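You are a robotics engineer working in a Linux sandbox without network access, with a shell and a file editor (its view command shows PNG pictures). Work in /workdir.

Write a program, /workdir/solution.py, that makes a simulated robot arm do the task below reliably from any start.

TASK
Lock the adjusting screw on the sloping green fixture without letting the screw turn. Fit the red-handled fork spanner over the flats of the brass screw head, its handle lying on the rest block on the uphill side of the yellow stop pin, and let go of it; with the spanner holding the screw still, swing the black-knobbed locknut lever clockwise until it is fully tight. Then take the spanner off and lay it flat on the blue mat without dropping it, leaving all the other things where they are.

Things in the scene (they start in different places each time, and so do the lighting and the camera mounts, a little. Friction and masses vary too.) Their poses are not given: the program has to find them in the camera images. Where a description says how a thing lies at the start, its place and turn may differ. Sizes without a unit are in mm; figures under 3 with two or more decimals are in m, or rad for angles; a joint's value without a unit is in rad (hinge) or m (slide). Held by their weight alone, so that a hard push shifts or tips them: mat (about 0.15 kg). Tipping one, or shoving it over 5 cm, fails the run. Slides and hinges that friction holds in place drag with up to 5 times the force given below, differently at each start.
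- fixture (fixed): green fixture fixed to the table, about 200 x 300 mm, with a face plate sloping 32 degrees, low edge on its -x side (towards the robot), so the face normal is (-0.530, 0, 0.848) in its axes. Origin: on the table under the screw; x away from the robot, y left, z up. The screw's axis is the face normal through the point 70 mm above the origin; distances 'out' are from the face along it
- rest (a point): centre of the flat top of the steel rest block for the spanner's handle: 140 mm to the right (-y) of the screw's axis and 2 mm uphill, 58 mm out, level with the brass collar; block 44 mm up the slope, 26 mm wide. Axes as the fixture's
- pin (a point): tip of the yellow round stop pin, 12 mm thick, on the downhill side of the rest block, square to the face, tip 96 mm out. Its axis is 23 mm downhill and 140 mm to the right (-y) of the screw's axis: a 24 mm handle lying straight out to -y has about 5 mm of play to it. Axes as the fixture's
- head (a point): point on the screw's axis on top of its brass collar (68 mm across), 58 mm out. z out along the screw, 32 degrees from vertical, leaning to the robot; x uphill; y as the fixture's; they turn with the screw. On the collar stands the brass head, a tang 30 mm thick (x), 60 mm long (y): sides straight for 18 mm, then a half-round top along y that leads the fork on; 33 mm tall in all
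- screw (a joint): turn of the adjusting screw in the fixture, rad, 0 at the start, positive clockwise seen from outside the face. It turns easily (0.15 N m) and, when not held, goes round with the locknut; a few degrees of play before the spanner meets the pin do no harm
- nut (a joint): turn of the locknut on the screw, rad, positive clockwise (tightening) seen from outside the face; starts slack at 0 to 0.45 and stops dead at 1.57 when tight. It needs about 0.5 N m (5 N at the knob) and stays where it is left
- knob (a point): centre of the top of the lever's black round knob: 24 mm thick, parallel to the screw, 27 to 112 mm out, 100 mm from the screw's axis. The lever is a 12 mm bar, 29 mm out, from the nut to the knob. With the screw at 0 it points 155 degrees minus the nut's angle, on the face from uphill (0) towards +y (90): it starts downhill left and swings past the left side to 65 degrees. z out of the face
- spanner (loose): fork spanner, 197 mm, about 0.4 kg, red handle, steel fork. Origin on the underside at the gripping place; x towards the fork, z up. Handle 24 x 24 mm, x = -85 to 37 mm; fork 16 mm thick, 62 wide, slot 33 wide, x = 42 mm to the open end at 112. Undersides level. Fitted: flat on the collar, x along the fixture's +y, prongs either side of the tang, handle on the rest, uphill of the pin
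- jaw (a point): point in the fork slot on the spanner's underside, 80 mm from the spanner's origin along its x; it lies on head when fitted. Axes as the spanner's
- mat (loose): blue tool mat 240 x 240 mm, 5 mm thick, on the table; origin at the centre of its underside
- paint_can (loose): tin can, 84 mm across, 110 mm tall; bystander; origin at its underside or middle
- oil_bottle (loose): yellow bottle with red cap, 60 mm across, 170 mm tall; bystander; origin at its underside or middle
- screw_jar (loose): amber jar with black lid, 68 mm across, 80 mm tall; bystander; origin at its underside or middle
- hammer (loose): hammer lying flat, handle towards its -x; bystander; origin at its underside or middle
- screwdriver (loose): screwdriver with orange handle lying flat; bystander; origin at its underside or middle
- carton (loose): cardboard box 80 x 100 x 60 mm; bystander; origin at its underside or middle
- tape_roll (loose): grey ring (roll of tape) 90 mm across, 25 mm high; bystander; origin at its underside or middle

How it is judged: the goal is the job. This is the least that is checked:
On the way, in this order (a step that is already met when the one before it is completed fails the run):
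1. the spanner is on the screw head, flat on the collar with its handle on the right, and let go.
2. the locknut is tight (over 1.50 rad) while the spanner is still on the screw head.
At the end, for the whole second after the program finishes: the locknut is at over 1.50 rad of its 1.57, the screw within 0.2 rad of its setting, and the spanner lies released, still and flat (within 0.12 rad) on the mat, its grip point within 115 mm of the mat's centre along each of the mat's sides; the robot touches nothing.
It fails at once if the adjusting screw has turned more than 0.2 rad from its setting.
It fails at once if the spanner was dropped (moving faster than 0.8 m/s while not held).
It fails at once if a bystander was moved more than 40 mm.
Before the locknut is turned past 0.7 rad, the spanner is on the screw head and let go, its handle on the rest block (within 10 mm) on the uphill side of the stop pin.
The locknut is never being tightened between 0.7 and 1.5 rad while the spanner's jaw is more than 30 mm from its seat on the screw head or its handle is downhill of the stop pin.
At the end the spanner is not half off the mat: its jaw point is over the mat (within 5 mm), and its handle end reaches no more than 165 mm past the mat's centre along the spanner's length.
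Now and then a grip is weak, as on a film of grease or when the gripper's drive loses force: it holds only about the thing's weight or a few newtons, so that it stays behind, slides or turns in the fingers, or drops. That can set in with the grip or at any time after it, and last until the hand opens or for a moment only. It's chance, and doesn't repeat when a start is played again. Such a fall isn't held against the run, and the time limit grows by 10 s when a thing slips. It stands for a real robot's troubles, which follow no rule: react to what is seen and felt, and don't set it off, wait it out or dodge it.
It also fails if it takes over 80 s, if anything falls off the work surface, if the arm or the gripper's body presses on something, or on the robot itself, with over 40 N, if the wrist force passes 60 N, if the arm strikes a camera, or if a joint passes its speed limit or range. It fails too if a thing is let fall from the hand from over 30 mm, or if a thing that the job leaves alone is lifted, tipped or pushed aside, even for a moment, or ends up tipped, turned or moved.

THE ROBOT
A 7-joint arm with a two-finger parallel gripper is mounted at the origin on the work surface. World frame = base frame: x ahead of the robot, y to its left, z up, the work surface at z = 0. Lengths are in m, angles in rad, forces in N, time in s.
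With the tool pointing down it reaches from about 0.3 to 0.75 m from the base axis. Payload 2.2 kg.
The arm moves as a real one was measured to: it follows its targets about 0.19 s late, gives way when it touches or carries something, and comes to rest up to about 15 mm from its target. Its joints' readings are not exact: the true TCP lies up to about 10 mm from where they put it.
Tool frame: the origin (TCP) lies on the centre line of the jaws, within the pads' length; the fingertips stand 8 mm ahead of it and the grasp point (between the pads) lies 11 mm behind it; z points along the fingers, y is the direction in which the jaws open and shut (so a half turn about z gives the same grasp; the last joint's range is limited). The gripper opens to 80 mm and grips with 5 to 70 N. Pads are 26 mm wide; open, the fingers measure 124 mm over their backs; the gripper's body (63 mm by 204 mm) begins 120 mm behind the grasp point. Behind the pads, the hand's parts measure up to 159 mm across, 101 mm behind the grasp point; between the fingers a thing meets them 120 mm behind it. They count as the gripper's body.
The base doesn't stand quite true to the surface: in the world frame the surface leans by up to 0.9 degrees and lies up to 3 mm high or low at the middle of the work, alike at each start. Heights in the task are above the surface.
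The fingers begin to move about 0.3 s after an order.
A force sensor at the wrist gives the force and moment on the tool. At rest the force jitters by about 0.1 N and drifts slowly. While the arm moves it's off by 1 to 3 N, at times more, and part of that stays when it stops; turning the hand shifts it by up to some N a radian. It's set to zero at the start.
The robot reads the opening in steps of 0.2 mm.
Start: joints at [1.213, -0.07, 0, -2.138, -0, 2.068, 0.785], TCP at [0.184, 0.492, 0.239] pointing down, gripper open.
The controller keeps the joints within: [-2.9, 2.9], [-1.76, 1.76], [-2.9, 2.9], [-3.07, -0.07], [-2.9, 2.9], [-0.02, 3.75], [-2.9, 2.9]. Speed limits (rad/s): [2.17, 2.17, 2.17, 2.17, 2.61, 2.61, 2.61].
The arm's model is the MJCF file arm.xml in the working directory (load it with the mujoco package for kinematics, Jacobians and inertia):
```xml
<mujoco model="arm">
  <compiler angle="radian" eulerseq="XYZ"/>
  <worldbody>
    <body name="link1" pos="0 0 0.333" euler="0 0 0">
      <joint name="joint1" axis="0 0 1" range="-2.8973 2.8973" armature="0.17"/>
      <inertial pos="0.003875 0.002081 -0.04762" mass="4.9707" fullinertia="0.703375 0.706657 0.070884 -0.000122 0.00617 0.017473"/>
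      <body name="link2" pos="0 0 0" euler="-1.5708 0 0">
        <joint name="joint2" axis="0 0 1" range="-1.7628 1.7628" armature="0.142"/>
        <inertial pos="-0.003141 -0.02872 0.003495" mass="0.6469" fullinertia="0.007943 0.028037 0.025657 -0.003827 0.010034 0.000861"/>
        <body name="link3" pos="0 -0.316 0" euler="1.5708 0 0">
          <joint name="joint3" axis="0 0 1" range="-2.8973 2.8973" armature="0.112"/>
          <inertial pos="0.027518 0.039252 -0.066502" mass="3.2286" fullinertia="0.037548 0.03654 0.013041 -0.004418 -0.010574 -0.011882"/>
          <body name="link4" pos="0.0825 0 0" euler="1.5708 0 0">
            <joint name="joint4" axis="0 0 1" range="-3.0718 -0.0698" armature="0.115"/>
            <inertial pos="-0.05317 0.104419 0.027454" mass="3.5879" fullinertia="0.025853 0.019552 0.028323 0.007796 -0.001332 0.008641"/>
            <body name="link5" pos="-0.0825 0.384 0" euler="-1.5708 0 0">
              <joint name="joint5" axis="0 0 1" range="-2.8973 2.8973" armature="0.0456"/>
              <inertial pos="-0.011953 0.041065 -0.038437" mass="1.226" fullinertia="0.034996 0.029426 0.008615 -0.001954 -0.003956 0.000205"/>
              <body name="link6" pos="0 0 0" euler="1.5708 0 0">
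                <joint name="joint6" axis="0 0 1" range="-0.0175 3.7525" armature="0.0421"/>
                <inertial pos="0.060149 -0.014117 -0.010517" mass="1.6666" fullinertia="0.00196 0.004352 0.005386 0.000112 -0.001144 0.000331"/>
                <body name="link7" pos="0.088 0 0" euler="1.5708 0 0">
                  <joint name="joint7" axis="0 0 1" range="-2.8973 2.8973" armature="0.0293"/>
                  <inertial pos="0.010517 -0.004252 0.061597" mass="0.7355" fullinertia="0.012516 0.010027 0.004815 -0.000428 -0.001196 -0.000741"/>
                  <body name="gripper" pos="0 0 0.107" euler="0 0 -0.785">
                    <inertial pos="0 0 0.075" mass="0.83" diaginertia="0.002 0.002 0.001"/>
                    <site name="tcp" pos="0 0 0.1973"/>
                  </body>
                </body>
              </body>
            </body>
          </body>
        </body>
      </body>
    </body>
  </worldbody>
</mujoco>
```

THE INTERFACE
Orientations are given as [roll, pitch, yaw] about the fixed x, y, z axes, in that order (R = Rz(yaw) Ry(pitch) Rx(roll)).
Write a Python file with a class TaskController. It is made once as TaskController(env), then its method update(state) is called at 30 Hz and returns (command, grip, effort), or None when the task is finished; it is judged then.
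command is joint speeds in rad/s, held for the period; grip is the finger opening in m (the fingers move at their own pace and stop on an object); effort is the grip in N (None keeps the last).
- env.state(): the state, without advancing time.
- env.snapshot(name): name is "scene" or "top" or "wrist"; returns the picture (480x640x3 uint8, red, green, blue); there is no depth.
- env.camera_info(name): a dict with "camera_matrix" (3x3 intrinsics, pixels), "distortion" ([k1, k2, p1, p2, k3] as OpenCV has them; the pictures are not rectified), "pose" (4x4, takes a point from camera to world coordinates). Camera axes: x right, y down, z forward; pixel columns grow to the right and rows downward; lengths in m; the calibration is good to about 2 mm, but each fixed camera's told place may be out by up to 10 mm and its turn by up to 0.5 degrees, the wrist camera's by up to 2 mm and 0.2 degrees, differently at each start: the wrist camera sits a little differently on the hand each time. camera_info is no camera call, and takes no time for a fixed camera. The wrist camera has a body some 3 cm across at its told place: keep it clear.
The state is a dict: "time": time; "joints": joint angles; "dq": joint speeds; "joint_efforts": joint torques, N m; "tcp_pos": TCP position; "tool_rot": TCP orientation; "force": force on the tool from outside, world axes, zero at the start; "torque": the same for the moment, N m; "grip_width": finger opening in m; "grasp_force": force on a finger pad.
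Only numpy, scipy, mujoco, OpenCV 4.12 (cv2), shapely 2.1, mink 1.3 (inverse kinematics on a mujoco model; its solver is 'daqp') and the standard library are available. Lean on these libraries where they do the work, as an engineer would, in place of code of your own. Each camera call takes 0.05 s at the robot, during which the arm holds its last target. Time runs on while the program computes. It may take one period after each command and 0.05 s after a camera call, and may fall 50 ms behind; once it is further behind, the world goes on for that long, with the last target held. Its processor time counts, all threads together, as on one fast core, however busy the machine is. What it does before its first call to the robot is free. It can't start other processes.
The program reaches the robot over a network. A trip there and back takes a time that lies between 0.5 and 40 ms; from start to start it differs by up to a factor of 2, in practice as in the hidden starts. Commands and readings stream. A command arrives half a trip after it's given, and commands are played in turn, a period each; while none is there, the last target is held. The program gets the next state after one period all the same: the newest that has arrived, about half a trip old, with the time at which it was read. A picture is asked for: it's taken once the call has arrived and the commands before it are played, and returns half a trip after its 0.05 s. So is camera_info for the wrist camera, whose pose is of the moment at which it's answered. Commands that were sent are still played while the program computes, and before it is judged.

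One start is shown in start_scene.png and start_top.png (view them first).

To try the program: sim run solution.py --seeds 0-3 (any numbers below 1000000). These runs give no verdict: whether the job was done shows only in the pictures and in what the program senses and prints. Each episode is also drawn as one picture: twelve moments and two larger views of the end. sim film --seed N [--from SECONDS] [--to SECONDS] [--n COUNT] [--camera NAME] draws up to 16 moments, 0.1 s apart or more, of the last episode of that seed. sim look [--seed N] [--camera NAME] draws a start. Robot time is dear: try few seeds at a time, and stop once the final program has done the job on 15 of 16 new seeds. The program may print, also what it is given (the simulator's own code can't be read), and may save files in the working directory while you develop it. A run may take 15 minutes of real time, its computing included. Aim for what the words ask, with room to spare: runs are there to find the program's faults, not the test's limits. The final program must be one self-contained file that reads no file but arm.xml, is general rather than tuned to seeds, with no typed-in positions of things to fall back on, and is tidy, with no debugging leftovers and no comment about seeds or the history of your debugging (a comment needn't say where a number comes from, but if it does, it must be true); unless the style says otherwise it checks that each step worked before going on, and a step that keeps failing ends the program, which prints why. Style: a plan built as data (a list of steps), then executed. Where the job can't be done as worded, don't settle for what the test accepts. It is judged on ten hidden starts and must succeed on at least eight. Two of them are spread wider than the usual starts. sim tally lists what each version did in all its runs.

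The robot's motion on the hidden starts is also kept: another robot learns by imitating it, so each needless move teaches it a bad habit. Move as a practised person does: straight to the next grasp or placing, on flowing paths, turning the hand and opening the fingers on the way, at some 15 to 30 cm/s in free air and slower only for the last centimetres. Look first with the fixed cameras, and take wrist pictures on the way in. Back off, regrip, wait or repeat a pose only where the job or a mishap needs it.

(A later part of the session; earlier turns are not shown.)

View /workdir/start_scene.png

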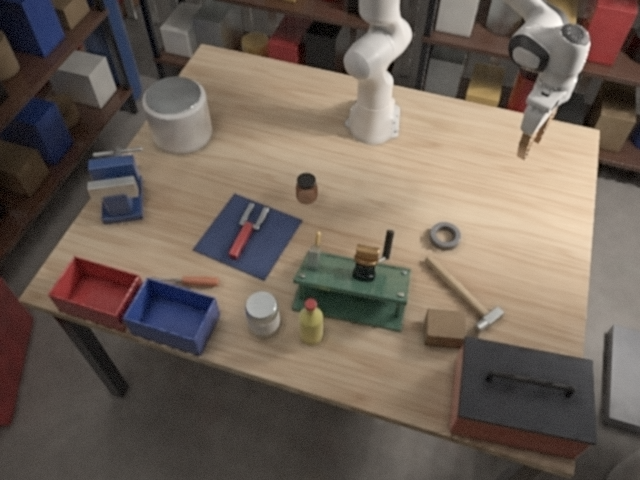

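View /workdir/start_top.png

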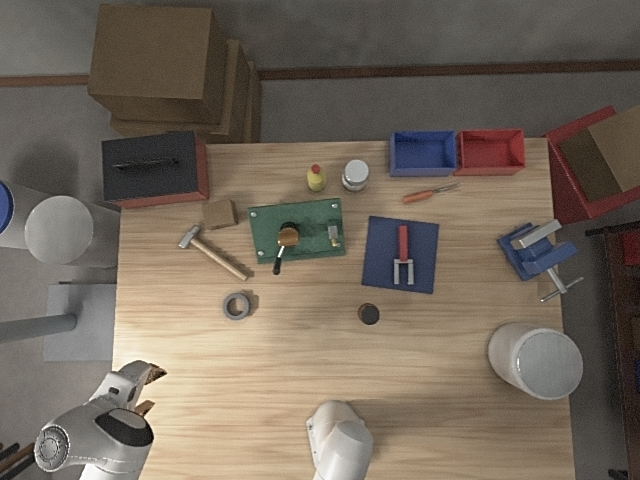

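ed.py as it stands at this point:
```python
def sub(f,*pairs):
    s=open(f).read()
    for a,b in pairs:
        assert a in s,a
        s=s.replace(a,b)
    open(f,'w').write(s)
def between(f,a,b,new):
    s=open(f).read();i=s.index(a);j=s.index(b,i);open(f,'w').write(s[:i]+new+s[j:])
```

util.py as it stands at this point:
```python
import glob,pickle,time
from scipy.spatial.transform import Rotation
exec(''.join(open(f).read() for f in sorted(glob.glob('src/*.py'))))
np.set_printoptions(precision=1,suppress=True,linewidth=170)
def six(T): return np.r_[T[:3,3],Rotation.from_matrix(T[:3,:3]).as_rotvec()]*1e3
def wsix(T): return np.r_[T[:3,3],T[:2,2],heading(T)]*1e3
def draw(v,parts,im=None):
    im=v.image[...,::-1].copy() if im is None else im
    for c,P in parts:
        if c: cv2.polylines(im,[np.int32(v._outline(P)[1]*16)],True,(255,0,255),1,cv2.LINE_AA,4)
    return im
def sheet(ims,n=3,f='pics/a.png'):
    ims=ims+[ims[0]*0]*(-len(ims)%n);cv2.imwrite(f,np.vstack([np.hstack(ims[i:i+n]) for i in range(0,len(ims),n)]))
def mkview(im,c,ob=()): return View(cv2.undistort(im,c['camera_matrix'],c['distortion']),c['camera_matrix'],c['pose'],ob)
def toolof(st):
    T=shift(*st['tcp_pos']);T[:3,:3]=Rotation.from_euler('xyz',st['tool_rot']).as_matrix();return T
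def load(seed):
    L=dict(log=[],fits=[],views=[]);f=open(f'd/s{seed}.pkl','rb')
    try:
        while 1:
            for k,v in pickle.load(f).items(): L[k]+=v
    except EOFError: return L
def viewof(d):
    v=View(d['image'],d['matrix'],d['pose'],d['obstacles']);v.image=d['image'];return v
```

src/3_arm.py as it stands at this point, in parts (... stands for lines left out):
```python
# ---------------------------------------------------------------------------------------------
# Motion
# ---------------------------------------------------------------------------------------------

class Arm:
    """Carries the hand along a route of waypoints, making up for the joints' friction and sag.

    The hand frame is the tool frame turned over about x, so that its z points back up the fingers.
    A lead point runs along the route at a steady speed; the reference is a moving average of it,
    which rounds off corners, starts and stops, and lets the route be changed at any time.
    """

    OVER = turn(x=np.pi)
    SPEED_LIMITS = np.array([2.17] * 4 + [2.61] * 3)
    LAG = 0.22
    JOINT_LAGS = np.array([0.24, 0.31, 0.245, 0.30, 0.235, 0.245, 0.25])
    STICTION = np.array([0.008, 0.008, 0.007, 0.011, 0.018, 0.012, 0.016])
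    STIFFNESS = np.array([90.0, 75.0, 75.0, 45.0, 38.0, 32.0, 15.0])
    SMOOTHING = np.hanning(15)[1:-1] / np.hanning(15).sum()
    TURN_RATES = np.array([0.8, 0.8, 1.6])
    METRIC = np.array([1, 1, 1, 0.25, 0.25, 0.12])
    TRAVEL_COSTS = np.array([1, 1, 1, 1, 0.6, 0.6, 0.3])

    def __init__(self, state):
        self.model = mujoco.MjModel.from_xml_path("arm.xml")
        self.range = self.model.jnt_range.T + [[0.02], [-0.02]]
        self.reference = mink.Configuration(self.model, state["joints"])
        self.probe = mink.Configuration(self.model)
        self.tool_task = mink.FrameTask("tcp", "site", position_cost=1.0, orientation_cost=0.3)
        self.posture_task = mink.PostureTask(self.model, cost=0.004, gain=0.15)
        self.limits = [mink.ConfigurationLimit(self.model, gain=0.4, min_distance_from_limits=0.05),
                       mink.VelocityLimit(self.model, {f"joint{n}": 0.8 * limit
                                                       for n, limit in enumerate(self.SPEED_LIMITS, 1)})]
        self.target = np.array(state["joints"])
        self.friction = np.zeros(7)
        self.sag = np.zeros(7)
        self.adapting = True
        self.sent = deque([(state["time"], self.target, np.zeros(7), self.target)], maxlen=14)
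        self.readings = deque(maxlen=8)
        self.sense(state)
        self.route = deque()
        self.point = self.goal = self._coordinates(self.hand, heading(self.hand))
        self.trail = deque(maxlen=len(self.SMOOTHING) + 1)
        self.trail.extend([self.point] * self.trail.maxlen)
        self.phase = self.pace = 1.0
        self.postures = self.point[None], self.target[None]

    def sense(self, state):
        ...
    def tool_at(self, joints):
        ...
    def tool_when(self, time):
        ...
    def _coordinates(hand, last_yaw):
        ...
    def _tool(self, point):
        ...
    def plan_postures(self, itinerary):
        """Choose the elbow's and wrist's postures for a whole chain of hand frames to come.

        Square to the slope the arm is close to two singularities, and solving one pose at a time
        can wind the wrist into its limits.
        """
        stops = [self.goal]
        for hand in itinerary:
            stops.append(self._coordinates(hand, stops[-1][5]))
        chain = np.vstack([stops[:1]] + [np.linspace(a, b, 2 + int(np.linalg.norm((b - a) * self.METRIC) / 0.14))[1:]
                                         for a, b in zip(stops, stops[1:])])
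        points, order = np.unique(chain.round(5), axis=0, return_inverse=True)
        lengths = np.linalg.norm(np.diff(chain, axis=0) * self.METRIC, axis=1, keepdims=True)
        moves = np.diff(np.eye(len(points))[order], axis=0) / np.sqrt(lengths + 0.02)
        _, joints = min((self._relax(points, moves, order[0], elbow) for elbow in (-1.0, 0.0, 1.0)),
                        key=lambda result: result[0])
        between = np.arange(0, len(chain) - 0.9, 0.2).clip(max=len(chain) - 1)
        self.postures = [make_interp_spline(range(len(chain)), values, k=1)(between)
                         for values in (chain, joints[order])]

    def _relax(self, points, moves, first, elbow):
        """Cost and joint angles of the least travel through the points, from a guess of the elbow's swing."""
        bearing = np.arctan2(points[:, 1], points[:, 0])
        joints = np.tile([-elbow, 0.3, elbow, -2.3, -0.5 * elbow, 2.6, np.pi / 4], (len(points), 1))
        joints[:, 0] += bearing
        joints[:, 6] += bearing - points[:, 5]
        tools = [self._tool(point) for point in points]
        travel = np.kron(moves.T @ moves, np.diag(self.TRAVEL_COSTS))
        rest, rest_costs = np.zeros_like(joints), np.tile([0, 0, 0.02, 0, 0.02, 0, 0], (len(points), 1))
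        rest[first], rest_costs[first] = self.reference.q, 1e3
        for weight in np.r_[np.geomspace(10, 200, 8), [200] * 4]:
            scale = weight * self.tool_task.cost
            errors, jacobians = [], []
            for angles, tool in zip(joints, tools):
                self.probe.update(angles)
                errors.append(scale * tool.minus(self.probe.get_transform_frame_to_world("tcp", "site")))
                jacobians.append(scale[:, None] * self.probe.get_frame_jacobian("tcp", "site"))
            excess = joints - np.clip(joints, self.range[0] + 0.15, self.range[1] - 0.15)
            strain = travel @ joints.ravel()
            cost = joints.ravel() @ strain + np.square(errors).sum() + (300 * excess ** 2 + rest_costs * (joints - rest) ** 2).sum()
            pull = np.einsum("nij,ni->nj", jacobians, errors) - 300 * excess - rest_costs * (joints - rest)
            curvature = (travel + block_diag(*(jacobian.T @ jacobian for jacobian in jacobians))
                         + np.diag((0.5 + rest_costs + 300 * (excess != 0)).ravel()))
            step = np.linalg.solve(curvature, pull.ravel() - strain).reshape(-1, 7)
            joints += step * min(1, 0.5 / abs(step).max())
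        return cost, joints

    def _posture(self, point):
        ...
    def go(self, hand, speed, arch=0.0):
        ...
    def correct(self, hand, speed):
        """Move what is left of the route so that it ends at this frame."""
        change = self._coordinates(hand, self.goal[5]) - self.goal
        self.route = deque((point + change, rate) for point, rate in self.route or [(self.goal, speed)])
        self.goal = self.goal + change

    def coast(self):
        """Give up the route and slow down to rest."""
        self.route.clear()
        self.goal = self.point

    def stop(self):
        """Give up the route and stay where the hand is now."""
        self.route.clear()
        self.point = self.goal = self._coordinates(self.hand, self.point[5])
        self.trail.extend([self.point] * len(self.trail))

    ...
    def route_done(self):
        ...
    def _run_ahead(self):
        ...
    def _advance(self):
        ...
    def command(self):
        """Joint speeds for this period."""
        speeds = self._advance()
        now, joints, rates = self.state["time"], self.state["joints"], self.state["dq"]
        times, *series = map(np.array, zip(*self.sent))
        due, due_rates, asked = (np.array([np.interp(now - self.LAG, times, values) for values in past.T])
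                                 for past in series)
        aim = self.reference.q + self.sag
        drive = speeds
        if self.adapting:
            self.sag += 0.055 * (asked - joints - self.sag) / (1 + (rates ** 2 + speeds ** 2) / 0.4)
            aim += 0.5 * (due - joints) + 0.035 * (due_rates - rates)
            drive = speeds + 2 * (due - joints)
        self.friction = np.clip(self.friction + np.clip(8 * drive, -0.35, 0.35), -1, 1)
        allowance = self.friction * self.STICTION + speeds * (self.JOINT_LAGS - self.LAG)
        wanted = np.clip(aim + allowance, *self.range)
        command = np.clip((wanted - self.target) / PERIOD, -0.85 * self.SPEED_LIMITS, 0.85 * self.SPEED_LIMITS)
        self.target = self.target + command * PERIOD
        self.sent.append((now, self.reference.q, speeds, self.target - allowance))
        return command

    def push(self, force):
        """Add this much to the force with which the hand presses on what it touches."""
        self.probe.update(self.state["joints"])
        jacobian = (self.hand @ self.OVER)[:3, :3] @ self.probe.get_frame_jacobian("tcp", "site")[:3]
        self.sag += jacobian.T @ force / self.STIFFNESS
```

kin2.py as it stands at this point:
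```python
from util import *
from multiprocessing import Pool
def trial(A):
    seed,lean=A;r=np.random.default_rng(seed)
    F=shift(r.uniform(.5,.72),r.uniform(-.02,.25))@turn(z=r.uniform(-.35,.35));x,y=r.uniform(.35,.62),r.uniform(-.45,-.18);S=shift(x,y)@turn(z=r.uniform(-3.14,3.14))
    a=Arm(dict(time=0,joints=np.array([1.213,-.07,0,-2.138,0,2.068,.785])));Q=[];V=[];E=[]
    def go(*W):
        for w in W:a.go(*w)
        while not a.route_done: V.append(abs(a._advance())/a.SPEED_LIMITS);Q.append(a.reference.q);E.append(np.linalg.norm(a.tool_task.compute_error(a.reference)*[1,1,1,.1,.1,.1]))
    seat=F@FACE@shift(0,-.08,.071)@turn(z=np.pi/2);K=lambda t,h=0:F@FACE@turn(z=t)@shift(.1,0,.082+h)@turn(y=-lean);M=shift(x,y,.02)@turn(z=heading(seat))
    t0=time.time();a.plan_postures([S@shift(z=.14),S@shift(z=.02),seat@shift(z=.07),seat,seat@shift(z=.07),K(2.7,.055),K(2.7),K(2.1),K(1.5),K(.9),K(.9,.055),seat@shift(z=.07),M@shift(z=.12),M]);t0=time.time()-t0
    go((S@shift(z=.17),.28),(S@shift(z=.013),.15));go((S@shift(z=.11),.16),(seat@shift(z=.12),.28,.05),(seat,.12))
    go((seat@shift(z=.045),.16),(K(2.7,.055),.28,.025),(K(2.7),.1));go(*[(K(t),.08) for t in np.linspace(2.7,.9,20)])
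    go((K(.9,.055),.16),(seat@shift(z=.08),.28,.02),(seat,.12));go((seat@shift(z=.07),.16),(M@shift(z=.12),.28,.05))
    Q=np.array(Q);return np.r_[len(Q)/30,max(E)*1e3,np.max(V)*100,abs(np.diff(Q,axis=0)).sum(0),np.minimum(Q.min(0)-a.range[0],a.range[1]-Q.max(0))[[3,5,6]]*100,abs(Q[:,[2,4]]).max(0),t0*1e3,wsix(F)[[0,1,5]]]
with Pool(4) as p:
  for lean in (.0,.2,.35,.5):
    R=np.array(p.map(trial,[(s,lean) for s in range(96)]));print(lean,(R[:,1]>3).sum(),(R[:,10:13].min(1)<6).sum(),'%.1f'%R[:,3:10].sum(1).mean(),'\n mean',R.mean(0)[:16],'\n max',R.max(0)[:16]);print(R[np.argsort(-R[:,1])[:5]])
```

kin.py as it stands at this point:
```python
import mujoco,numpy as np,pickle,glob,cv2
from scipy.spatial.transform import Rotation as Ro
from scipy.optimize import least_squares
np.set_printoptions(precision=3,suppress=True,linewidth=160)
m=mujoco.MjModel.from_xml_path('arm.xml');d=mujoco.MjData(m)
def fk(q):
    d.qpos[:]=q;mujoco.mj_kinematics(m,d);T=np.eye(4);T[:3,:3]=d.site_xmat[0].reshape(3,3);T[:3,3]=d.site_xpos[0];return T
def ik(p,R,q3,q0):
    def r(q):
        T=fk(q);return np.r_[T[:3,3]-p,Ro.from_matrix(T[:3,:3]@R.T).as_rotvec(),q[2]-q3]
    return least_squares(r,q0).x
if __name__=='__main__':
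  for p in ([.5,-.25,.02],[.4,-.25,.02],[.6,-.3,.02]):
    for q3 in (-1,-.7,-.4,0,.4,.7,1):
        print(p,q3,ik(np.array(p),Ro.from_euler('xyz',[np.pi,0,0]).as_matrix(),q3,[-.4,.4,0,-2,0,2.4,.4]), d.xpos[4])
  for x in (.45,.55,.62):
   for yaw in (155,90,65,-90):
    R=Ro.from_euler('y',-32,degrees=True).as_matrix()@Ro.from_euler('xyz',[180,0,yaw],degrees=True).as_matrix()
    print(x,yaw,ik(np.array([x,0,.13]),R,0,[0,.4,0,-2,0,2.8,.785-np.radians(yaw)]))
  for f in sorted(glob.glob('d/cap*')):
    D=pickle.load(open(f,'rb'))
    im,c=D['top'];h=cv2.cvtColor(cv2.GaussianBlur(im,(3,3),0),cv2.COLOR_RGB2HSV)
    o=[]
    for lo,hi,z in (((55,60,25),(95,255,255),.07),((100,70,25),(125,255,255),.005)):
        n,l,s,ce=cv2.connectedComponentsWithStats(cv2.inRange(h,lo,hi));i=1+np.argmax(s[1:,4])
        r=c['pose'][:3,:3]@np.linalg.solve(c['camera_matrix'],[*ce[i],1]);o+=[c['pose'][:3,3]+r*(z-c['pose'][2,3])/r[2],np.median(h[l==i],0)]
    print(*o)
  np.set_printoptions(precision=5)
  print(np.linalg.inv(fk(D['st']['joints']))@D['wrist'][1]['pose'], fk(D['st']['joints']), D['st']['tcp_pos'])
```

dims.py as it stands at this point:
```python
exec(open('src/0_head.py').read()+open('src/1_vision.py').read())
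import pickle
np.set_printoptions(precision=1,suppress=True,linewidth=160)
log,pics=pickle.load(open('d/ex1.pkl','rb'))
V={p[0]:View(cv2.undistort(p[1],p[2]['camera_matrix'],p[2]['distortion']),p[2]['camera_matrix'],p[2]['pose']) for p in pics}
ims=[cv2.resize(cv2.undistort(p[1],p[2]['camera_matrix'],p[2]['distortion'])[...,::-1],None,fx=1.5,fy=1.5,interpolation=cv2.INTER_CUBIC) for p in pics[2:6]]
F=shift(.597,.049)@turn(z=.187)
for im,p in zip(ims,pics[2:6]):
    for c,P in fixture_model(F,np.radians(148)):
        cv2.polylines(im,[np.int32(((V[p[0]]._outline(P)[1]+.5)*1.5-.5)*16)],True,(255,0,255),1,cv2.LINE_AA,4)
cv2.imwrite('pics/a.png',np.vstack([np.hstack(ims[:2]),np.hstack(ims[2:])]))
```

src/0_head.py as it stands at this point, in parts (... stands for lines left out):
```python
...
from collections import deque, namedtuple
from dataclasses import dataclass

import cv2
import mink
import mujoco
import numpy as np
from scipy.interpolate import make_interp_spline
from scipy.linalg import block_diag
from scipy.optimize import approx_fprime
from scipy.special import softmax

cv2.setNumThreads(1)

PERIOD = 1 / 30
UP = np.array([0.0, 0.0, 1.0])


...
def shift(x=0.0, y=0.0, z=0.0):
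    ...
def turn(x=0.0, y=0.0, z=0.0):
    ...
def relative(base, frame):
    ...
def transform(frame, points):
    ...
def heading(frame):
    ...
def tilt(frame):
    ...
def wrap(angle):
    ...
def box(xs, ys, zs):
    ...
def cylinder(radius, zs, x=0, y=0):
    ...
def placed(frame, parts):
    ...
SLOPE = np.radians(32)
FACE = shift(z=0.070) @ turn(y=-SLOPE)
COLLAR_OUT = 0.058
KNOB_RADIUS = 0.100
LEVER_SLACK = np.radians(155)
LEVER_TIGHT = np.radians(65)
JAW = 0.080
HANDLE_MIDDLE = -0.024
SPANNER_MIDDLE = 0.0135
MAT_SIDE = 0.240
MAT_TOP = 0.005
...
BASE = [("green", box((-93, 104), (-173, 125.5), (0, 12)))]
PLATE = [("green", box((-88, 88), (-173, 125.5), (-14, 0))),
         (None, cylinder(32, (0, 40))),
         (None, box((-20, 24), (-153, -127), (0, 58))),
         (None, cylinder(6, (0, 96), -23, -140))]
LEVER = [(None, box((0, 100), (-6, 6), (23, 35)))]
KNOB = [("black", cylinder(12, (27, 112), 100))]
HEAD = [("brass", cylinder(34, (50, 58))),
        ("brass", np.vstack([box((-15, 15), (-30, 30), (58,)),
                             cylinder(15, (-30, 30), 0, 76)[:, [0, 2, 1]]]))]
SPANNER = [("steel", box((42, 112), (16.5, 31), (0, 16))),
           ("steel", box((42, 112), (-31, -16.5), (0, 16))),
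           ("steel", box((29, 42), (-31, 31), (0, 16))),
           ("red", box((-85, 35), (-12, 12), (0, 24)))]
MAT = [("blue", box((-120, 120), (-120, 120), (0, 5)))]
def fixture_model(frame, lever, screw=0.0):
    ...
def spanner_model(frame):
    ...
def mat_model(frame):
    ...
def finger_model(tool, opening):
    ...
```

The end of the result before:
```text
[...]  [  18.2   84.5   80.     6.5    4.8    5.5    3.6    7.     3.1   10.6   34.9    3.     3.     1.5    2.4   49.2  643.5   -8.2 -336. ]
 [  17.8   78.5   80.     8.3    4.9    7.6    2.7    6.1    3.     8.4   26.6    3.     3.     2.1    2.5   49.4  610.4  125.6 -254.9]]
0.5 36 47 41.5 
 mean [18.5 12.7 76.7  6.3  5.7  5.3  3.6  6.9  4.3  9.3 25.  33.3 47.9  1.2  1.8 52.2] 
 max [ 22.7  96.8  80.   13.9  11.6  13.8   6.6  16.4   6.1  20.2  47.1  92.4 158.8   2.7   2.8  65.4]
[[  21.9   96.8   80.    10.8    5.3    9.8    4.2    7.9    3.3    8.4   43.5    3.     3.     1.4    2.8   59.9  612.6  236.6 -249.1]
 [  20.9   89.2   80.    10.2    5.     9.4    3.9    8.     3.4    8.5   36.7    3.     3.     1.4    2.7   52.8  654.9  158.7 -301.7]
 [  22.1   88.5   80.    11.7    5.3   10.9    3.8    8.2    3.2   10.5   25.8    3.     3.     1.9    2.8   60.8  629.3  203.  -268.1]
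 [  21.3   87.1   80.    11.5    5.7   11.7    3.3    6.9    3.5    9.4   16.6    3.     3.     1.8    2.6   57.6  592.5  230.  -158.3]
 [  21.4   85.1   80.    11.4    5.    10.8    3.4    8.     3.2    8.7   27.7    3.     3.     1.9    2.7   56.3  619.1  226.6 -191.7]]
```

```bash
cd /workdir; python - <<'E'
from ed import *
f='src/3_arm.py'
sub(f,('_, joints = min(','cost, joints = min('),('''        self.postures = [make_interp_spline(range(len(chain)), values, k=1)(between)
                         for values in (chain, joints[order])]''','''        return cost, [make_interp_spline(range(len(chain)), values, k=1)(between)
                      for values in (chain, joints[order])]'''),('self.range[0] + 0.15, self.range[1] - 0.15','self.range[0] + self.MARGINS, self.range[1] - self.MARGINS'),
('    TRAVEL_COSTS','    MARGINS = np.array([0.3, 0.3, 1.3, 0.12, 0.9, 0.25, 0.08])\n    TRAVEL_COSTS'),('min_distance_from_limits=0.05','min_distance_from_limits=0.04'),('/ 0.14))','/ 0.1))'))
s=open('kin2.py').read()
s=s.replace("seed,lean=A","seed,gain,cost,show=A").replace("Q=[];V=[]","a.posture_task=mink.PostureTask(a.model,cost,gain=gain);Q=[];V=[]")
a=s.index("    t0=time.time();a.plan");b=s.index("    go((S@")
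s=s[:a]+'''    t0=time.time();P=[]
    for lean in (-.1,.1,.3): P.append((*a.plan_postures([S@shift(z=.14),S@shift(z=.02),S@shift(z=.14),seat@shift(z=.09),seat,seat@shift(z=.06),K(2.7,.055),K(2.7),K(2.1),K(1.5),K(.9),K(.9,.055),seat@shift(z=.06),seat,seat@shift(z=.09),M@shift(z=.12),M]),lean))
    _,a.postures,lean=min(P,key=lambda p:p[0]);t0=time.time()-t0
    D=shift(*r.normal(size=2)*.012)@turn(*r.normal(size=2)*.01);F=D@F;seat=D@seat;S=D@S
'''+s[b:s.index('with Pool')]
s=s.replace("    Q=np.array(Q);","    Q=np.array(Q)\n    if show: np.set_printoptions(precision=2);print(lean,[p[0] for p in P]);print(np.c_[Q,np.array(E)*1e3][::14])\n    ").replace("wsix(F)[[0,1,5]]]","wsix(F)[[0,1,5]],seed,np.argmax(E)/30,lean]")
s+='''
if __name__=='__main__':
 with Pool(4) as p:
  for cfg in ((.15,.004),(.4,.004),(.4,.008),(.8,.008)):
    R=np.array(p.map(trial,[(s,*cfg,0) for s in range(160)]));print(cfg,(R[:,1]>3).sum(),(R[:,10:13].min(1)<3).sum(),'%.1f'%R[:,3:10].sum(1).mean(),'\\n mean',R.mean(0)[:16],'\\n max',R.max(0)[:16],np.unique(R[:,-1],return_counts=True));print(R[np.argsort(-R[:,1])[:5]])
'''
open('kin2.py','w').write(s)
E
OPENBLAS_NUM_THREADS=1 python kin2.py
```

```text
(0.15, 0.004) 5 24 30.8 
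 mean [ 17.2   1.3  64.8   3.7   5.3   2.1   3.9   4.    3.3   8.5  24.8  64.7  75.7   0.6   1.1 228.4] 
 max [ 20.5  80.9  80.    7.9   8.1   7.3   6.5   6.8   5.6  13.3  46.8 103.8 191.5   2.    2.5 289.5] (array([0.1, 0.3]), array([121,  39]))
[[  18.    80.9   80.     7.6    4.7    7.3    2.8    5.9    3.5   11.4   14.6    2.     2.     1.8    2.5  216.4  555.4  140.3  -85.9   32.    18.     0.3]
 [  18.    23.7   80.     7.4    5.2    5.9    2.8    6.1    3.3    7.6   33.7   69.3    2.     1.9    1.4  205.6  708.1    1.5  120.9   31.     3.7    0.3]
 [  20.1   12.    80.     7.6    5.4    6.7    3.     4.6    2.9    9.7   30.9   61.9    2.     1.9    1.2  238.4  702.8  136.7  -28.4   93.     3.8    0.1]
 [  18.8   11.    80.     7.9    5.6    5.8    3.6    6.4    2.5   13.1   29.4   76.1    2.     1.9    1.2  217.2  631.2   91.9 -284.1   16.     3.6    0.1]
 [  19.    10.2   80.     7.9    5.9    4.6    4.1    4.7    3.3   11.8   17.9   56.4    2.     1.1    0.9  243.4  638.6  151.9   22.6  131.     3.8    0.1]]
(0.4, 0.004) 6 21 30.6 
 mean [ 17.2   1.3  65.1   3.7   5.3   1.9   3.9   3.9   3.3   8.5  24.9  64.8  75.8   0.5   1.1 224.8] 
 max [ 20.7  80.8  80.    8.5   8.    7.6   6.5   6.8   5.6  13.5  46.8 103.8 190.    1.9   2.5 289.7] (array([0.1, 0.3]), array([121,  39]))
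[[  18.1   80.8   80.     8.1    4.8    7.6    2.8    5.6    3.5   11.3   14.5    2.     2.     1.8    2.5  215.6  555.4  140.3  -85.9   32.    18.1    0.3]
 [  16.9   15.9   80.     6.5    4.4    4.6    2.7    5.1    3.1    7.6   34.    69.4    2.     1.3    1.4  199.2  708.1    1.5  120.9   31.     3.6    0.3]
 [  20.3   12.1   80.     7.5    5.5    6.9    3.     4.6    2.9    9.8   31.    61.8    2.     1.9    1.2  229.1  702.8  136.7  -28.4   93.     3.8    0.1]
 [  19.2   12.1   80.     8.5    5.7    6.2    3.6    6.5    2.5   13.2   29.6   76.1    2.     1.9    1.2  229.3  631.2   91.9 -284.1   16.     3.7    0.1]
 [  19.     9.6   80.     8.1    5.9    4.8    4.1    4.6    3.3   11.8   18.    56.2    2.     1.2    0.9  238.9  638.6  151.9   22.6  131.     3.7    0.1]]
(0.4, 0.008) 9 21 30.4 
 mean [ 17.2   1.4  65.2   3.7   5.3   1.9   3.9   3.9   3.3   8.5  24.9  64.8  75.8   0.5   1.1 224.2] 
 max [ 20.8  80.7  80.    8.6   7.9   7.4   6.5   6.8   5.6  13.4  46.8 103.8 189.9   1.9   2.4 283.9] (array([0.1, 0.3]), array([121,  39]))
[[  17.9   80.7   80.     7.8    4.8    7.4    2.8    5.6    3.5   11.    14.4    2.     2.     1.8    2.4  206.6  555.4  140.3  -85.9   32.    17.9    0.3]
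 [  16.7   13.4   80.     6.1    4.4    4.2    2.7    5.1    3.1    7.6   34.    69.4    2.     1.3    1.4  194.8  708.1    1.5  120.9   31.     3.4    0.3]
 [  19.2   12.3   80.     8.6    5.7    6.3    3.5    6.6    2.5   13.3   29.6   76.1    2.     1.9    1.2  211.   631.2   91.9 -284.1   16.     3.7    0.1]
 [  20.3   12.2   80.     7.5    5.5    6.9    3.     4.6    2.9    9.9   31.    61.8    2.     1.9    1.2  230.4  702.8  136.7  -28.4   93.     3.8    0.1]
 [  18.9    9.3   80.     7.9    5.9    4.7    4.1    4.6    3.3   11.8   18.1   56.2    2.     1.2    0.9  244.8  638.6  151.9   22.6  131.     3.6    0.1]]
(0.8, 0.008) 10 18 30.3 
 mean [ 17.2   1.   65.7   3.6   5.3   1.9   3.9   3.9   3.3   8.5  24.9  64.9  75.9   0.5   1.1 225.3] 
 max [ 20.9  14.1  80.    8.7   7.9   7.    6.5   6.7   5.6  13.5  46.8 103.8 189.8   1.9   2.2 282.5] (array([0.1, 0.3]), array([121,  39]))
[[  19.1   14.1   80.     7.3    5.3    5.     3.     5.1    2.8   11.3   25.4   76.1    2.     1.9    1.1  223.1  624.5  158.1 -207.   154.     4.     0.1]
 [  20.4   13.3   80.     7.5    5.6    7.     3.     4.6    2.9   10.    31.    61.8    2.     1.9    1.2  241.4  702.8  136.7  -28.4   93.     3.9    0.1]
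 [  19.3   12.4   80.     8.7    5.9    6.5    3.6    6.7    2.6   13.5   29.7   76.1    2.     1.9    1.2  214.4  631.2   91.9 -284.1   16.     3.7    0.1]
 [  16.6   12.    80.     6.     4.4    4.1    2.7    5.2    3.1    7.6   34.1   69.4    2.     1.4    1.4  203.5  708.1    1.5  120.9   31.     3.3    0.3]
 [  18.8    8.7   80.     7.8    5.9    4.7    4.1    4.6    3.3   11.7   18.2   56.2    2.     1.2    0.9  243.1  638.6  151.9   22.6  131.     3.6    0.1]]
```

```bash
cd /workdir; OPENBLAS_NUM_THREADS=1 python -c "
from kin2 import *
trial((32,.4,.004,1))"; OPENBLAS_NUM_THREADS=1 python -c "
from kin2 import *
for s in (31,93,16,131):
  r=np.random.default_rng(s);r.uniform(size=3);x,y,a=r.uniform(.35,.62),r.uniform(-.45,-.18),r.uniform(-3.14,3.14);print(x,y,wrap(a-np.arctan2(y,x)-.785))
trial((31,.4,.004,1))" | head -22
```

```text
0.3 [np.float64(48.68505707444685), np.float64(48.29190930270034), np.float64(46.112469497243836)]
[[ 1.21 -0.07  0.   -2.14  0.    2.07  0.78  0.  ]
 [ 1.1  -0.24 -0.01 -2.34 -0.    2.1   0.49  0.21]
 [ 0.86 -0.48 -0.01 -2.58 -0.01  2.1  -0.04  0.22]
 [ 0.57 -0.62 -0.05 -2.71 -0.05  2.09 -0.63  0.22]
 [ 0.26 -0.6  -0.11 -2.73 -0.09  2.13 -1.26  0.23]
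 [-0.03 -0.42 -0.16 -2.61 -0.1   2.2  -1.88  0.22]
 [-0.31 -0.16 -0.11 -2.39 -0.04  2.25 -2.44  0.2 ]
 [-0.4   0.03 -0.11 -2.29 -0.01  2.34 -2.68  0.03]
 [-0.4   0.17 -0.11 -2.33  0.01  2.51 -2.69  0.03]
 [-0.4   0.28 -0.11 -2.33  0.03  2.63 -2.71  0.  ]
 [-0.39  0.19 -0.11 -2.33  0.02  2.54 -2.7   0.04]
 [-0.38 -0.01 -0.1  -2.37 -0.    2.41 -2.56  0.13]
 [-0.39 -0.37  0.1  -2.6   0.1   2.45 -1.98  0.3 ]
 [-0.31 -0.67  0.36 -2.82  0.31  2.6  -1.26  0.34]
 [-0.27 -0.65  0.62 -2.91  0.43  2.86 -0.74  0.05]
 [-0.42 -0.4   0.75 -2.87  0.36  3.08 -0.7   0.1 ]
 [-0.79 -0.24  1.07 -2.82  0.27  3.23 -0.65  0.08]
 [-0.51 -0.34  0.83 -2.85  0.35  3.14 -0.7   0.23]
 [-0.15 -0.47  0.57 -2.83  0.27  2.82 -1.11  0.11]
 [ 0.05 -0.3   0.46 -2.8   0.17  2.84 -1.5   0.03]
 [-0.01 -0.12  0.46 -2.76 -0.02  2.96 -1.4   0.03]
 [ 0.01 -0.1   0.44 -2.75 -0.    2.99 -1.32  0.04]
 [ 0.08 -0.06  0.41 -2.73  0.13  3.11 -1.08  0.05]
 [ 0.1  -0.01  0.4  -2.71  0.17  3.24 -0.75  0.24]
 [ 0.31  0.03  0.26 -2.65  0.57  3.34 -0.8   0.15]
 [ 0.22  0.07  0.38 -2.61  0.71  3.46 -0.59  0.06]
 [ 0.13  0.11  0.47 -2.57  0.85  3.54 -0.45  0.04]
 [ 0.13  0.01  0.53 -2.56  1.09  3.49 -0.63  0.32]
 [ 0.15 -0.06  0.52 -2.4   1.9   3.46 -1.52  0.55]
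 [ 0.43 -0.1   0.16 -2.33  2.33  3.53 -2.21  0.45]
 [ 0.54 -0.15 -0.07 -2.4   2.43  3.62 -2.77  0.29]
 [ 0.03 -0.02  0.42 -2.42  2.27  3.51 -2.64  0.39]
 [-0.47  0.07  0.95 -2.47  1.91  3.52 -2.27  0.34]
 [-0.47 -0.02  0.91 -2.41  2.27  3.51 -2.64  0.61]
 [ 0.13 -0.08  0.3  -2.4   2.43  3.55 -2.82  0.36]
 [ 0.82 -0.15 -0.41 -2.4   2.41  3.64 -2.86  0.47]
 [ 1.15 -0.27 -0.79 -2.43  2.3   3.71 -2.86  8.94]
 [ 1.15 -0.39 -1.   -2.52  2.1   3.71 -2.86 48.4 ]
 [ 1.41 -0.4  -1.5  -2.5   1.89  3.71 -2.86 74.58]]
0.47758707061439387 -0.26709450022652037 3.1171613524626522
0.4673955205942311 -0.2709466916277683 -3.0432198309275815
0.44398147861771875 -0.28219255963721657 3.0603609093985495
0.3902414351895308 -0.4279170784294459 3.095652391507695
0.3 [np.float64(70.16557159405163), np.float64(47.428662980608316), np.float64(45.45541748808265)]
[[ 1.21 -0.07  0.   -2.14  0.    2.07  0.78  0.  ]
 [ 1.05 -0.24  0.05 -2.34  0.01  2.1   0.43  0.21]
 [ 0.69 -0.47  0.14 -2.57  0.07  2.11 -0.22  0.22]
 [ 0.28 -0.6   0.21 -2.7   0.14  2.11 -0.96  0.24]
 [-0.16 -0.57  0.29 -2.7   0.19  2.15 -1.71  0.24]
 [-0.61 -0.39  0.43 -2.57  0.21  2.21 -2.38  0.2 ]
 [-0.91 -0.11  0.5  -2.33  0.08  2.24 -2.84  1.02]
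 [-0.44  0.01  0.01 -2.22 -0.07  2.25 -2.86 12.86]
 [-1.25  0.16  0.81 -2.12 -0.19  2.2  -2.86 15.  ]
 [-1.71  0.31  1.25 -2.14 -0.36  2.22 -2.86  0.04]
 [-1.47  0.35  0.98 -2.18 -0.39  2.34 -2.84  0.07]
 [-1.36  0.51  0.85 -2.18 -0.58  2.45 -2.72  0.05]
 [-1.34  0.53  0.83 -2.18 -0.61  2.46 -2.7   0.01]
 [-1.45  0.38  0.96 -2.18 -0.43  2.37 -2.81  0.08]
 [-1.37  0.04  0.93 -2.23  0.08  2.37 -2.68  0.27]
 [-0.92 -0.13  0.61 -2.31  0.42  2.52 -2.05  0.24]
 [-0.58 -0.04  0.43 -2.37  0.59  2.83 -1.57  0.04]
```

```bash
cd /workdir; cat > src/3_arm.py <<'E'
# ---------------------------------------------------------------------------------------------
# Motion
# ---------------------------------------------------------------------------------------------

# The hand frame is the tool frame turned over about x, so that its z points back up the fingers.
OVER = turn(x=np.pi)


def bearing(frame):
    return np.arctan2(frame[1, 3], frame[0, 3])


def twist(hand):
    """About how far from the middle of its range the last joint must turn for this hand frame."""
    return wrap(heading(hand) - bearing(hand) - np.pi / 4)


class Kinematics:
    TRAVEL_COSTS = np.array([1, 1, 1, 1, 0.8, 0.8, 0.5])
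    MARGINS = np.array([0.3, 0.3, 1.6, 0.12, 1.1, 0.25, 0.1])

    def __init__(self):
        model = mujoco.MjModel.from_xml_path("arm.xml")
        self.range = model.jnt_range.T + [[0.02], [-0.02]]
        self.configuration = mink.Configuration(model)
        self.tool_task = mink.FrameTask("tcp", "site", position_cost=1.0, orientation_cost=0.3)
        self.limits = [mink.ConfigurationLimit(model, min_distance_from_limits=0.05)]

    def hand(self, joints):
        self.configuration.update(joints)
        return self.configuration.get_transform_frame_to_world("tcp", "site").as_matrix() @ OVER

    def jacobian(self, joints):
        axes = (self.hand(joints) @ OVER)[:3, :3]
        return axes @ self.configuration.get_frame_jacobian("tcp", "site")[:3]

    def solve(self, hand, start, loosely=False):
        """Joint angles near start for a hand frame. Loosely: little heed to the hand's orientation."""
        self.configuration.update(np.clip(start, *self.range))
        self.tool_task.set_target(mink.SE3.from_matrix(hand @ OVER))
        self.tool_task.set_orientation_cost(0.06 if loosely else 0.3)
        for _ in range(2 if loosely else 12):
            error = np.linalg.norm(self.tool_task.cost * self.tool_task.compute_error(self.configuration))
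            if error < 2e-4:
                break
            step = mink.solve_ik(self.configuration, [self.tool_task], 1.0, "daqp", limits=self.limits,
                                 damping=3e-3 if loosely else 1e-4 + 0.3 * error ** 2)
            self.configuration.integrate_inplace(step, 1.0)
        return self.configuration.q

    def posture(self, start, hands):
        """Joint angles for the first hand frame that make the least work of all the frames.

        Square to the slope the arm is close to two singularities, and the nearest solution
        may wind the wrist into its limits later on.
        """
        def effort(guess):
            path = [start, self.solve(hands[0], guess)]
            for hand in hands[1:]:
                path.append(self.solve(hand, path[-1]))
            path = np.array(path)
            moves = np.linalg.norm(np.diff(path, axis=0) * self.TRAVEL_COSTS, axis=1)
            excess = path - np.clip(path, self.range[0] + self.MARGINS, self.range[1] - self.MARGINS)
            miss = sum(np.linalg.norm(self.hand(joints) - hand) for joints, hand in zip(path[1:], hands))
            return (moves[0] + 2 * moves[1:].sum() + 0.3 * (path[-1, [2, 4]] ** 2).sum()
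                    + 10 * abs(excess[1:]).sum() + 50 * miss), path[1]

        guesses = [start] + [
            (bearing(hands[0]) - elbow, 0.1, elbow, -2.5, 0.0, wrist, -twist(hands[0]))
            for elbow in (-0.9, -0.4, 0.0, 0.4, 0.9) for wrist in ((2.6, 3.4) if tilt(hands[0]) > 0.42 else (2.6,))]
        return min(map(effort, guesses), key=lambda result: result[0])[1]


Waypoint = namedtuple("Waypoint", "joints hand speed")


class Arm:
    """Carries the hand along a route of waypoints, making up for the joints' friction and sag.

    A lead point runs along the route at a steady speed; the reference is a moving average of it,
    which rounds off corners, starts and stops, and lets the route be changed at any time.
    """

    SPEED_LIMITS = np.array([2.17] * 4 + [2.61] * 3)
    LAG = 0.22
    JOINT_LAGS = np.array([0.24, 0.31, 0.245, 0.30, 0.235, 0.245, 0.25])
    STICTION = np.array([0.008, 0.008, 0.007, 0.011, 0.018, 0.012, 0.016])
    STIFFNESS = np.array([90.0, 75.0, 75.0, 45.0, 38.0, 32.0, 15.0])
    SMOOTHING = np.hanning(15)[1:-1] / np.hanning(15).sum()

    def __init__(self, state):
        self.kinematics = Kinematics()
        self.target = np.array(state["joints"])
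        self.friction = np.zeros(7)
        self.sag = np.zeros(7)
        self.adapting = True
        self.sent = deque([(state["time"], self.target, np.zeros(7), self.target)], maxlen=14)
        self.readings = deque(maxlen=8)
        self.route = deque()
        self.trail = deque(maxlen=len(self.SMOOTHING))
        self.sense(state)
        self.stop()

    def sense(self, state):
        self.state = state
        self.readings.append((state["time"], np.array(state["joints"])))
        self.hand = self.kinematics.hand(state["joints"])

    def hand_when(self, time):
        return self.kinematics.hand(*recall(self.readings, time))

    @property
    def goal(self):
        return self.route[-1] if self.route else Waypoint(self.lead, self.kinematics.hand(self.lead), 0.0)

    @property
    def route_done(self):
        return not self.route and np.array_equal(self.trail[1], self.lead)

    def go(self, hand, speed):
        """Add a short straight leg to the route."""
        self._add_leg(Waypoint(self.kinematics.solve(hand, self.goal.joints), hand, speed), 0.0)

    def travel(self, hand, speed, arch, then):
        """Add a leg through free air, bowed upwards by arch, ending well set for the frames to come."""
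        self._add_leg(Waypoint(self.kinematics.posture(self.goal.joints, [hand, *then]), hand, speed), arch)

    def _add_leg(self, end, arch):
        start = self.goal
        gap = end.hand[:3, 3] - start.hand[:3, 3]
        rotation = cv2.Rodrigues(relative(start.hand, end.hand)[:3, :3])[0].ravel()
        for share in np.linspace(0, 1, 2 + int(np.linalg.norm(gap) / 0.03))[1:-1]:
            joints = start.joints + share * (end.joints - start.joints)
            hand = self.kinematics.hand(joints) if arch else start.hand @ turn(*share * rotation)
            hand[:3, 3] = start.hand[:3, 3] + share * gap + 4 * arch * share * (1 - share) * UP
            self.route.append(Waypoint(self.kinematics.solve(hand, joints, loosely=arch > 0), hand, end.speed))
        self.route.append(end)

    def correct(self, hand, speed):
        """Move what is left of the route so that it ends at this frame."""
        change = hand @ np.linalg.inv(self.goal.hand)
        rest = list(self.route) or [self.goal._replace(speed=speed)]
        self.route.clear()
        for point in rest:
            moved = hand if point is rest[-1] else change @ self.kinematics.hand(point.joints)
            self.route.append(Waypoint(self.kinematics.solve(moved, point.joints), moved, point.speed))

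    def coast(self):
        """Give up the route and slow down to rest."""
        self.route.clear()

    def stop(self):
        """Give up the route and stay where the hand is now."""
        self.route.clear()
        self.lead = self.reference = np.array(self.state["joints"])
        self.trail.extend([self.lead] * self.trail.maxlen)

    def _advance(self):
        """Move the lead point and the reference on by a period; returns the reference's speeds."""
        time_left = PERIOD
        while self.route and time_left > 0:
            point = self.route[0]
            gap = point.joints - self.lead
            distance = np.linalg.norm((self.kinematics.hand(point.joints) - self.kinematics.hand(self.lead))[:3, 3])
            duration = max(distance / point.speed, *abs(gap) / (0.68 * self.SPEED_LIMITS))
            if duration <= time_left:
                self.lead = self.route.popleft().joints
            else:
                self.lead = self.lead + gap * time_left / duration
            time_left -= duration
        self.trail.append(self.lead)
        before, self.reference = self.reference, self.SMOOTHING @ self.trail
        return (self.reference - before) / PERIOD

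    def command(self):
        """Joint speeds for this period."""
        speeds = self._advance()
        now, joints, rates = self.state["time"], self.state["joints"], self.state["dq"]
        due, due_rates, asked = recall(self.sent, now - self.LAG)
        aim = self.reference + self.sag
        drive = speeds
        if self.adapting:
            self.sag += 0.055 * (asked - joints - self.sag) / (1 + (rates ** 2 + speeds ** 2) / 0.4)
            aim += 0.5 * (due - joints) + 0.035 * (due_rates - rates)
            drive = speeds + 2 * (due - joints)
        self.friction = np.clip(self.friction + np.clip(8 * drive, -0.35, 0.35), -1, 1)
        allowance = self.friction * self.STICTION + speeds * (self.JOINT_LAGS - self.LAG)
        wanted = np.clip(aim + allowance, *self.kinematics.range)
        command = np.clip((wanted - self.target) / PERIOD, -0.82 * self.SPEED_LIMITS, 0.82 * self.SPEED_LIMITS)
        self.target = self.target + command * PERIOD
        self.sent.append((now, self.reference, speeds, self.target - allowance))
        return command

    def push(self, force):
        """Add this much to the force with which the hand presses on what it touches."""
        self.sag += self.kinematics.jacobian(self.state["joints"]).T @ force / self.STIFFNESS


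E
python - <<'E'
from ed import *
sub('src/0_head.py',('from scipy.interpolate import make_interp_spline\nfrom scipy.linalg import block_diag\n',''),('from scipy.special import softmax\n',''))
sub('src/3_arm.py',('Waypoint = namedtuple','''def recall(history, time):
    """Interpolate a history of (time, vector, ...) records."""
    times, *series = zip(*history)
    return [np.array([np.interp(time, times, values) for values in np.transpose(vectors)]) for vectors in series]


Waypoint = namedtuple'''))
sub('src/4_job.py',('Arm.OVER','OVER'))
E
cat > kin2.py <<'E'
from util import *
from multiprocessing import Pool
def trial(A):
    seed,lean,pg,show=A;r=np.random.default_rng(seed)
    F=shift(r.uniform(.5,.72),r.uniform(-.02,.25))@turn(z=r.uniform(-.35,.35));x,y=r.uniform(.35,.62),r.uniform(-.45,-.18);S=shift(x,y)@turn(z=r.uniform(-3.14,3.14))
    if seed%3==0: S=shift(x,y)@turn(z=np.arctan2(y,x)+3.927+r.uniform(-.4,.4))
    a=Arm(dict(time=0,joints=np.array([1.213,-.07,0,-2.138,0,2.068,.785])));k=a.kinematics;Q=[];E=[];T=[];Z=[]
    def go(*W):
        for w in W:
            t=time.time();(a.go if len(w)==2 else a.travel)(*w);T.append(time.time()-t);E.append(np.linalg.norm(six(relative(w[0],k.hand(a.goal.joints)))*[1,1,1,.1,.1,.1]))
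        while not a.route_done: a._advance();Q.append(a.reference)
    seat=F@FACE@shift(0,-.08,.071)@turn(z=np.pi/2);K=lambda t,h=0:F@FACE@turn(z=t)@shift(.1,0,.082+h)@turn(y=-lean);M=shift(x,y,.02)@turn(z=heading(seat))
    ex=twist(S)-np.clip(twist(S),-2.72,2.72);P=turn(y=pg*ex)
    G=lambda h:S@shift(z=.02+h)@turn(z=-4*h*ex)@P
    go((G(.15),.28,.02,[G(0)]),(G(0),.15));go((G(.1),.16),(seat@shift(z=.12)@P,.28,.05,[seat@P]),(seat@P,.12))
    go((seat@shift(z=.045)@P,.16),(K(2.7,.055),.28,.025,[K(t) for t in np.linspace(2.7,.9,4)]),(K(2.7),.1));go(*[(K(t),.08) for t in np.linspace(2.7,.8,20)])
    go((K(.8,.055),.16),(seat@shift(z=.08),.28,.02,[seat]),(seat,.12));go((seat@shift(z=.07),.16),(M@shift(z=.12),.28,.05,[M]))
    Q=np.array(Q)
    if show: np.set_printoptions(precision=2);print(Q[::14],np.array(E))
    return np.r_[len(Q)/30,max(E),abs(np.diff(Q,axis=0)).sum(0),np.minimum(Q.min(0)-k.range[0],k.range[1]-Q.max(0))[[3,5,6]]*100,abs(Q[:,[2,4]]).max(0),max(T)*1e3,wsix(F)[[0,1,5]],seed,np.argmax(E)]
if __name__=='__main__':
 with Pool(4) as p:
  for cfg in ((.1,.9),(.2,-.9),(.3,0)):
    R=np.array(p.map(trial,[(s,*cfg,0) for s in range(200)]));print(cfg,(R[:,1]>1).sum(),(R[:,9:12]<4).sum(0),'%.1f'%R[:,2:9].sum(1).mean(),'\n mean',R.mean(0)[:15],'\n max',R.max(0)[:15]);print(R[np.argsort(-R[:,1])[:5]])
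E
OPENBLAS_NUM_THREADS=1 python kin2.py
```

```text
(0.1, 0.9) 9 [17  0 46] 33.6 
 mean [17.3  0.6  4.4  5.   3.   3.5  4.2  3.5  9.9 29.6 59.8 52.   0.8  1.1 16.5] 
 max [ 21.2  23.1  12.    7.8   8.9   5.9   7.7   5.5  15.4  71.3  95.2 189.3   2.    2.3  26.1]
[[ 17.1  23.1   9.4   5.9   7.    3.4   5.3   5.   10.5   3.   56.3   3.    1.6   1.5  23.9 507.6   2.7 198.6 195.    6. ]
 [ 17.1  18.8   6.1   7.    4.8   4.3   7.    5.3   9.7   3.   50.9  55.4   1.5   1.8  23.7 504.9   9.  103.5 142.    6. ]
 [ 18.7  17.9   7.9   7.    5.6   4.3   7.7   4.   14.7   3.   50.1   3.    1.    1.7  22.9 518.8  43.9 210.9   3.    6. ]
 [ 17.9   9.3   5.8   7.8   4.    5.2   5.5   5.5  10.3   3.   41.7   3.    1.5   1.8  19.4 515.8  43.  101.4 162.    6. ]
 [ 18.2   6.    8.6   6.6   5.5   3.8   5.5   4.3  11.7   3.   56.2   3.    1.1   1.5  17.5 516.1  76.  -93.4 164.    0. ]]
(0.2, -0.9) 6 [14  0  7] 32.4 
 mean [17.1  0.6  4.3  5.   2.5  3.4  4.7  3.8  8.7 32.  55.2 54.8  0.8  1.1  9.3] 
 max [ 19.2  39.5   8.7   7.4   6.8   7.2   8.7   5.2  14.2  71.3  93.5 191.3   2.    1.9  13.8]
[[  19.2   39.5    8.7    7.4    6.8    6.9    8.7    5.2    9.9   24.3   43.6    3.     2.     1.5   13.8  608.4   61.9 -162.    73.     0. ]
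 [  17.4   21.3    3.5    5.4    1.9    6.6    4.6    4.6    7.6   25.    57.     3.     0.5    0.9   12.5  694.    92.6  159.   196.     0. ]
 [  17.6   12.4    3.6    6.1    2.     7.2    5.6    4.6    8.    18.3   67.    11.3    0.5    1.6   11.2  574.3  103.8  304.5   35.     0. ]
 [  18.9   10.3    6.4    5.4    4.     4.6    8.3    4.3   10.9   25.9   37.7    7.7    1.1    1.6   10.8  582.4  188.4  119.8   61.    28. ]
 [  15.4    8.9    3.9    5.1    1.7    3.3    5.     3.5    8.7    3.    74.2    3.     0.6    1.7   12.8  507.6    2.7  198.6  195.     6. ]]
(0.3, 0) 4 [11  2 22] 34.6 
 mean [17.5  0.2  4.9  5.1  3.3  3.2  5.4  4.2  8.4 34.4 41.  50.   0.9  1.3  8.8] 
 max [ 21.1   5.1  13.7   7.3  11.3   5.9  11.5   5.7  13.8  71.3  90.7 179.8   2.    2.8  11.8]
[[  19.8    5.1   12.3    5.6   11.3    2.8    5.4    4.9    8.6   10.7   20.2    3.     1.3    1.3   10.3  522.5  184.9   29.7  171.     2. ]
 [  19.1    4.    10.5    5.     6.8    2.5    6.3    3.9   12.5   39.    45.2    3.     1.2    1.1    8.2  648.3  143.9 -297.1  199.     2. ]
 [  18.4    3.1    8.3    4.8    7.6    2.6    7.     4.6   10.8   30.2   17.1    3.     1.4    1.2    8.7  618.4   72.7  -91.7    6.     2. ]
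 [  17.     2.     2.8    4.5    2.1    3.3    7.4    4.2    9.1   44.    28.8   95.3    0.5    1.7    8.6  662.   -15.  -324.4   80.    28. ]
 [  18.2    0.6    6.1    4.7    4.1    2.3    4.6    3.9    9.3   42.3   53.5    3.     0.9    0.7   10.2  704.8  233.1 -155.7  118.     0. ]]
```

```bash
cd /workdir; python - <<'E'
from ed import *
sub('src/3_arm.py',('key=lambda result: result[0])[1]','key=lambda result: result[0])'),('"""Joint angles for the first hand frame that make the least work of all the frames.','"""The least effort of passing through the hand frames, and the joint angles at the first.'),
('        self._add_leg(Waypoint(self.kinematics.posture(self.goal.joints, [hand, *then]), hand, speed), arch)','        _, joints = self.kinematics.posture(self.goal.joints, [hand, *then])\n        self._add_leg(Waypoint(joints, hand, speed), arch)'))
sub('kin2.py',('-4*h*ex','-h/.15*ex'),('    go((seat@shift(z=.045)','''    c=[];LL=lean
    for lean in LL: c.append(k.posture(a.goal.joints,[K(2.7,.055)]+[K(t) for t in np.linspace(2.7,.8,4)])[0])
    lean=LL[np.argmin(c)]
    go((seat@shift(z=.045)'''),('linspace(2.7,.9,4)','linspace(2.7,.8,4)'),('((.1,.9),(.2,-.9),(.3,0))','(((0,.15,.3),-.9),((0,.15,.3),-.7),((.1,.3),-.5))'))
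E
OPENBLAS_NUM_THREADS=1 python kin2.py
```

```text
((0, 0.15, 0.3), -0.9) 3 [12  0  4] 30.8 
 mean [16.9  0.6  3.7  4.9  2.   3.6  4.4  3.6  8.5 31.6 59.4 59.2  0.5  1.2 14.3] 
 max [ 19.1  43.4   6.9   7.2   4.8   7.3   9.8   5.6  12.4  71.3  98.  189.3   1.4   2.   24.6]
[[  17.6   43.4    5.     7.1    4.2    6.6    9.5    5.3    9.    30.1   19.4    3.     1.2    1.5   14.3  608.4   61.9 -162.    73.     0. ]
 [  17.5   28.5    4.2    5.4    2.3    6.7    4.5    4.5    8.    20.3   61.5    3.     0.5    0.9   13.8  694.    92.6  159.   196.     0. ]
 [  17.6   17.3    4.5    6.1    2.1    7.3    5.5    4.5    8.7   12.9   62.2   10.6    0.5    1.3   16.4  574.3  103.8  304.5   35.     0. ]
 [  17.5    0.3    3.2    5.8    2.4    4.6    4.2    4.1    7.4   13.2   45.3   61.9    0.7    1.1   21.5  537.9  216.8  320.   116.    27. ]
 [  17.7    0.2    5.     6.9    3.1    5.4    3.7    5.6    7.1    3.5   17.2   68.9    0.9    0.8   12.1  527.    49.7  -66.    44.     3. ]]
((0, 0.15, 0.3), -0.7) 2 [14  0  4] 30.7 
 mean [16.9  0.3  3.7  4.9  2.   3.6  4.3  3.6  8.5 31.8 60.  57.6  0.5  1.2 13.9] 
 max [ 19.1  25.1   6.9   7.2   4.8   7.3   9.5   5.6  12.4  71.3  97.5 189.3   1.4   2.   23.2]
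[[  17.5   25.1    4.9    6.7    3.5    7.3    8.3    5.6    9.2   30.1   19.4    3.     1.     1.5   11.9  608.4   61.9 -162.    73.     0. ]
 [  17.5    8.6    3.9    5.1    1.7    6.5    3.8    4.5    8.2   43.7   61.5    3.     0.4    0.9   13.9  694.    92.6  159.   196.     0. ]
 [  17.5    0.3    3.2    5.8    2.4    4.6    4.2    4.1    7.4   13.2   45.3   61.9    0.7    1.1   20.7  537.9  216.8  320.   116.    27. ]
 [  17.7    0.2    5.     6.9    3.1    5.4    3.7    5.6    7.1    3.5   17.2   68.9    0.9    0.8   11.7  527.    49.7  -66.    44.     3. ]
 [  17.3    0.2    4.1    6.9    4.2    4.2    5.2    5.3    7.     3.5   15.9   84.1    0.7    1.1   12.2  518.    50.5 -194.9  149.     2. ]]
((0.1, 0.3), -0.5) 0 [11  0  3] 30.8 
 mean [16.9  0.1  3.9  4.9  2.   3.5  4.   3.5  8.9 31.6 59.9 55.7  0.5  1.1 13.8] 
 max [ 19.1   0.9   7.2   7.3   5.3   6.8   8.4   5.7  13.1  71.3 106.3 189.3   1.3   2.   24.4]
[[  16.7    0.9    5.3    4.6    2.5    3.4    4.7    3.6   11.3   25.7   45.    11.9    0.4    1.1   13.1  624.7   96.3 -284.1   16.     4. ]
 [  15.2    0.3    4.     4.2    1.8    3.2    4.9    3.2   10.3   18.    54.7    3.     0.4    1.1   20.   606.9   47.4  154.3   38.     7. ]
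 [  17.7    0.2    5.     6.9    3.1    5.4    3.7    5.6    7.1    3.5   17.2   68.9    0.9    0.8   11.3  527.    49.7  -66.    44.     3. ]
 [  16.     0.2    3.1    5.5    1.6    4.4    4.6    3.5   10.5   19.8   62.3   28.6    0.5    1.3   13.6  571.3  -12.7 -311.7   60.     2. ]
 [  18.3    0.2    4.4    4.6    2.1    3.6    2.4    3.2   10.    51.8   60.4   27.4    0.5    0.7   13.3  702.6  204.8  295.8  174.     2. ]]
```

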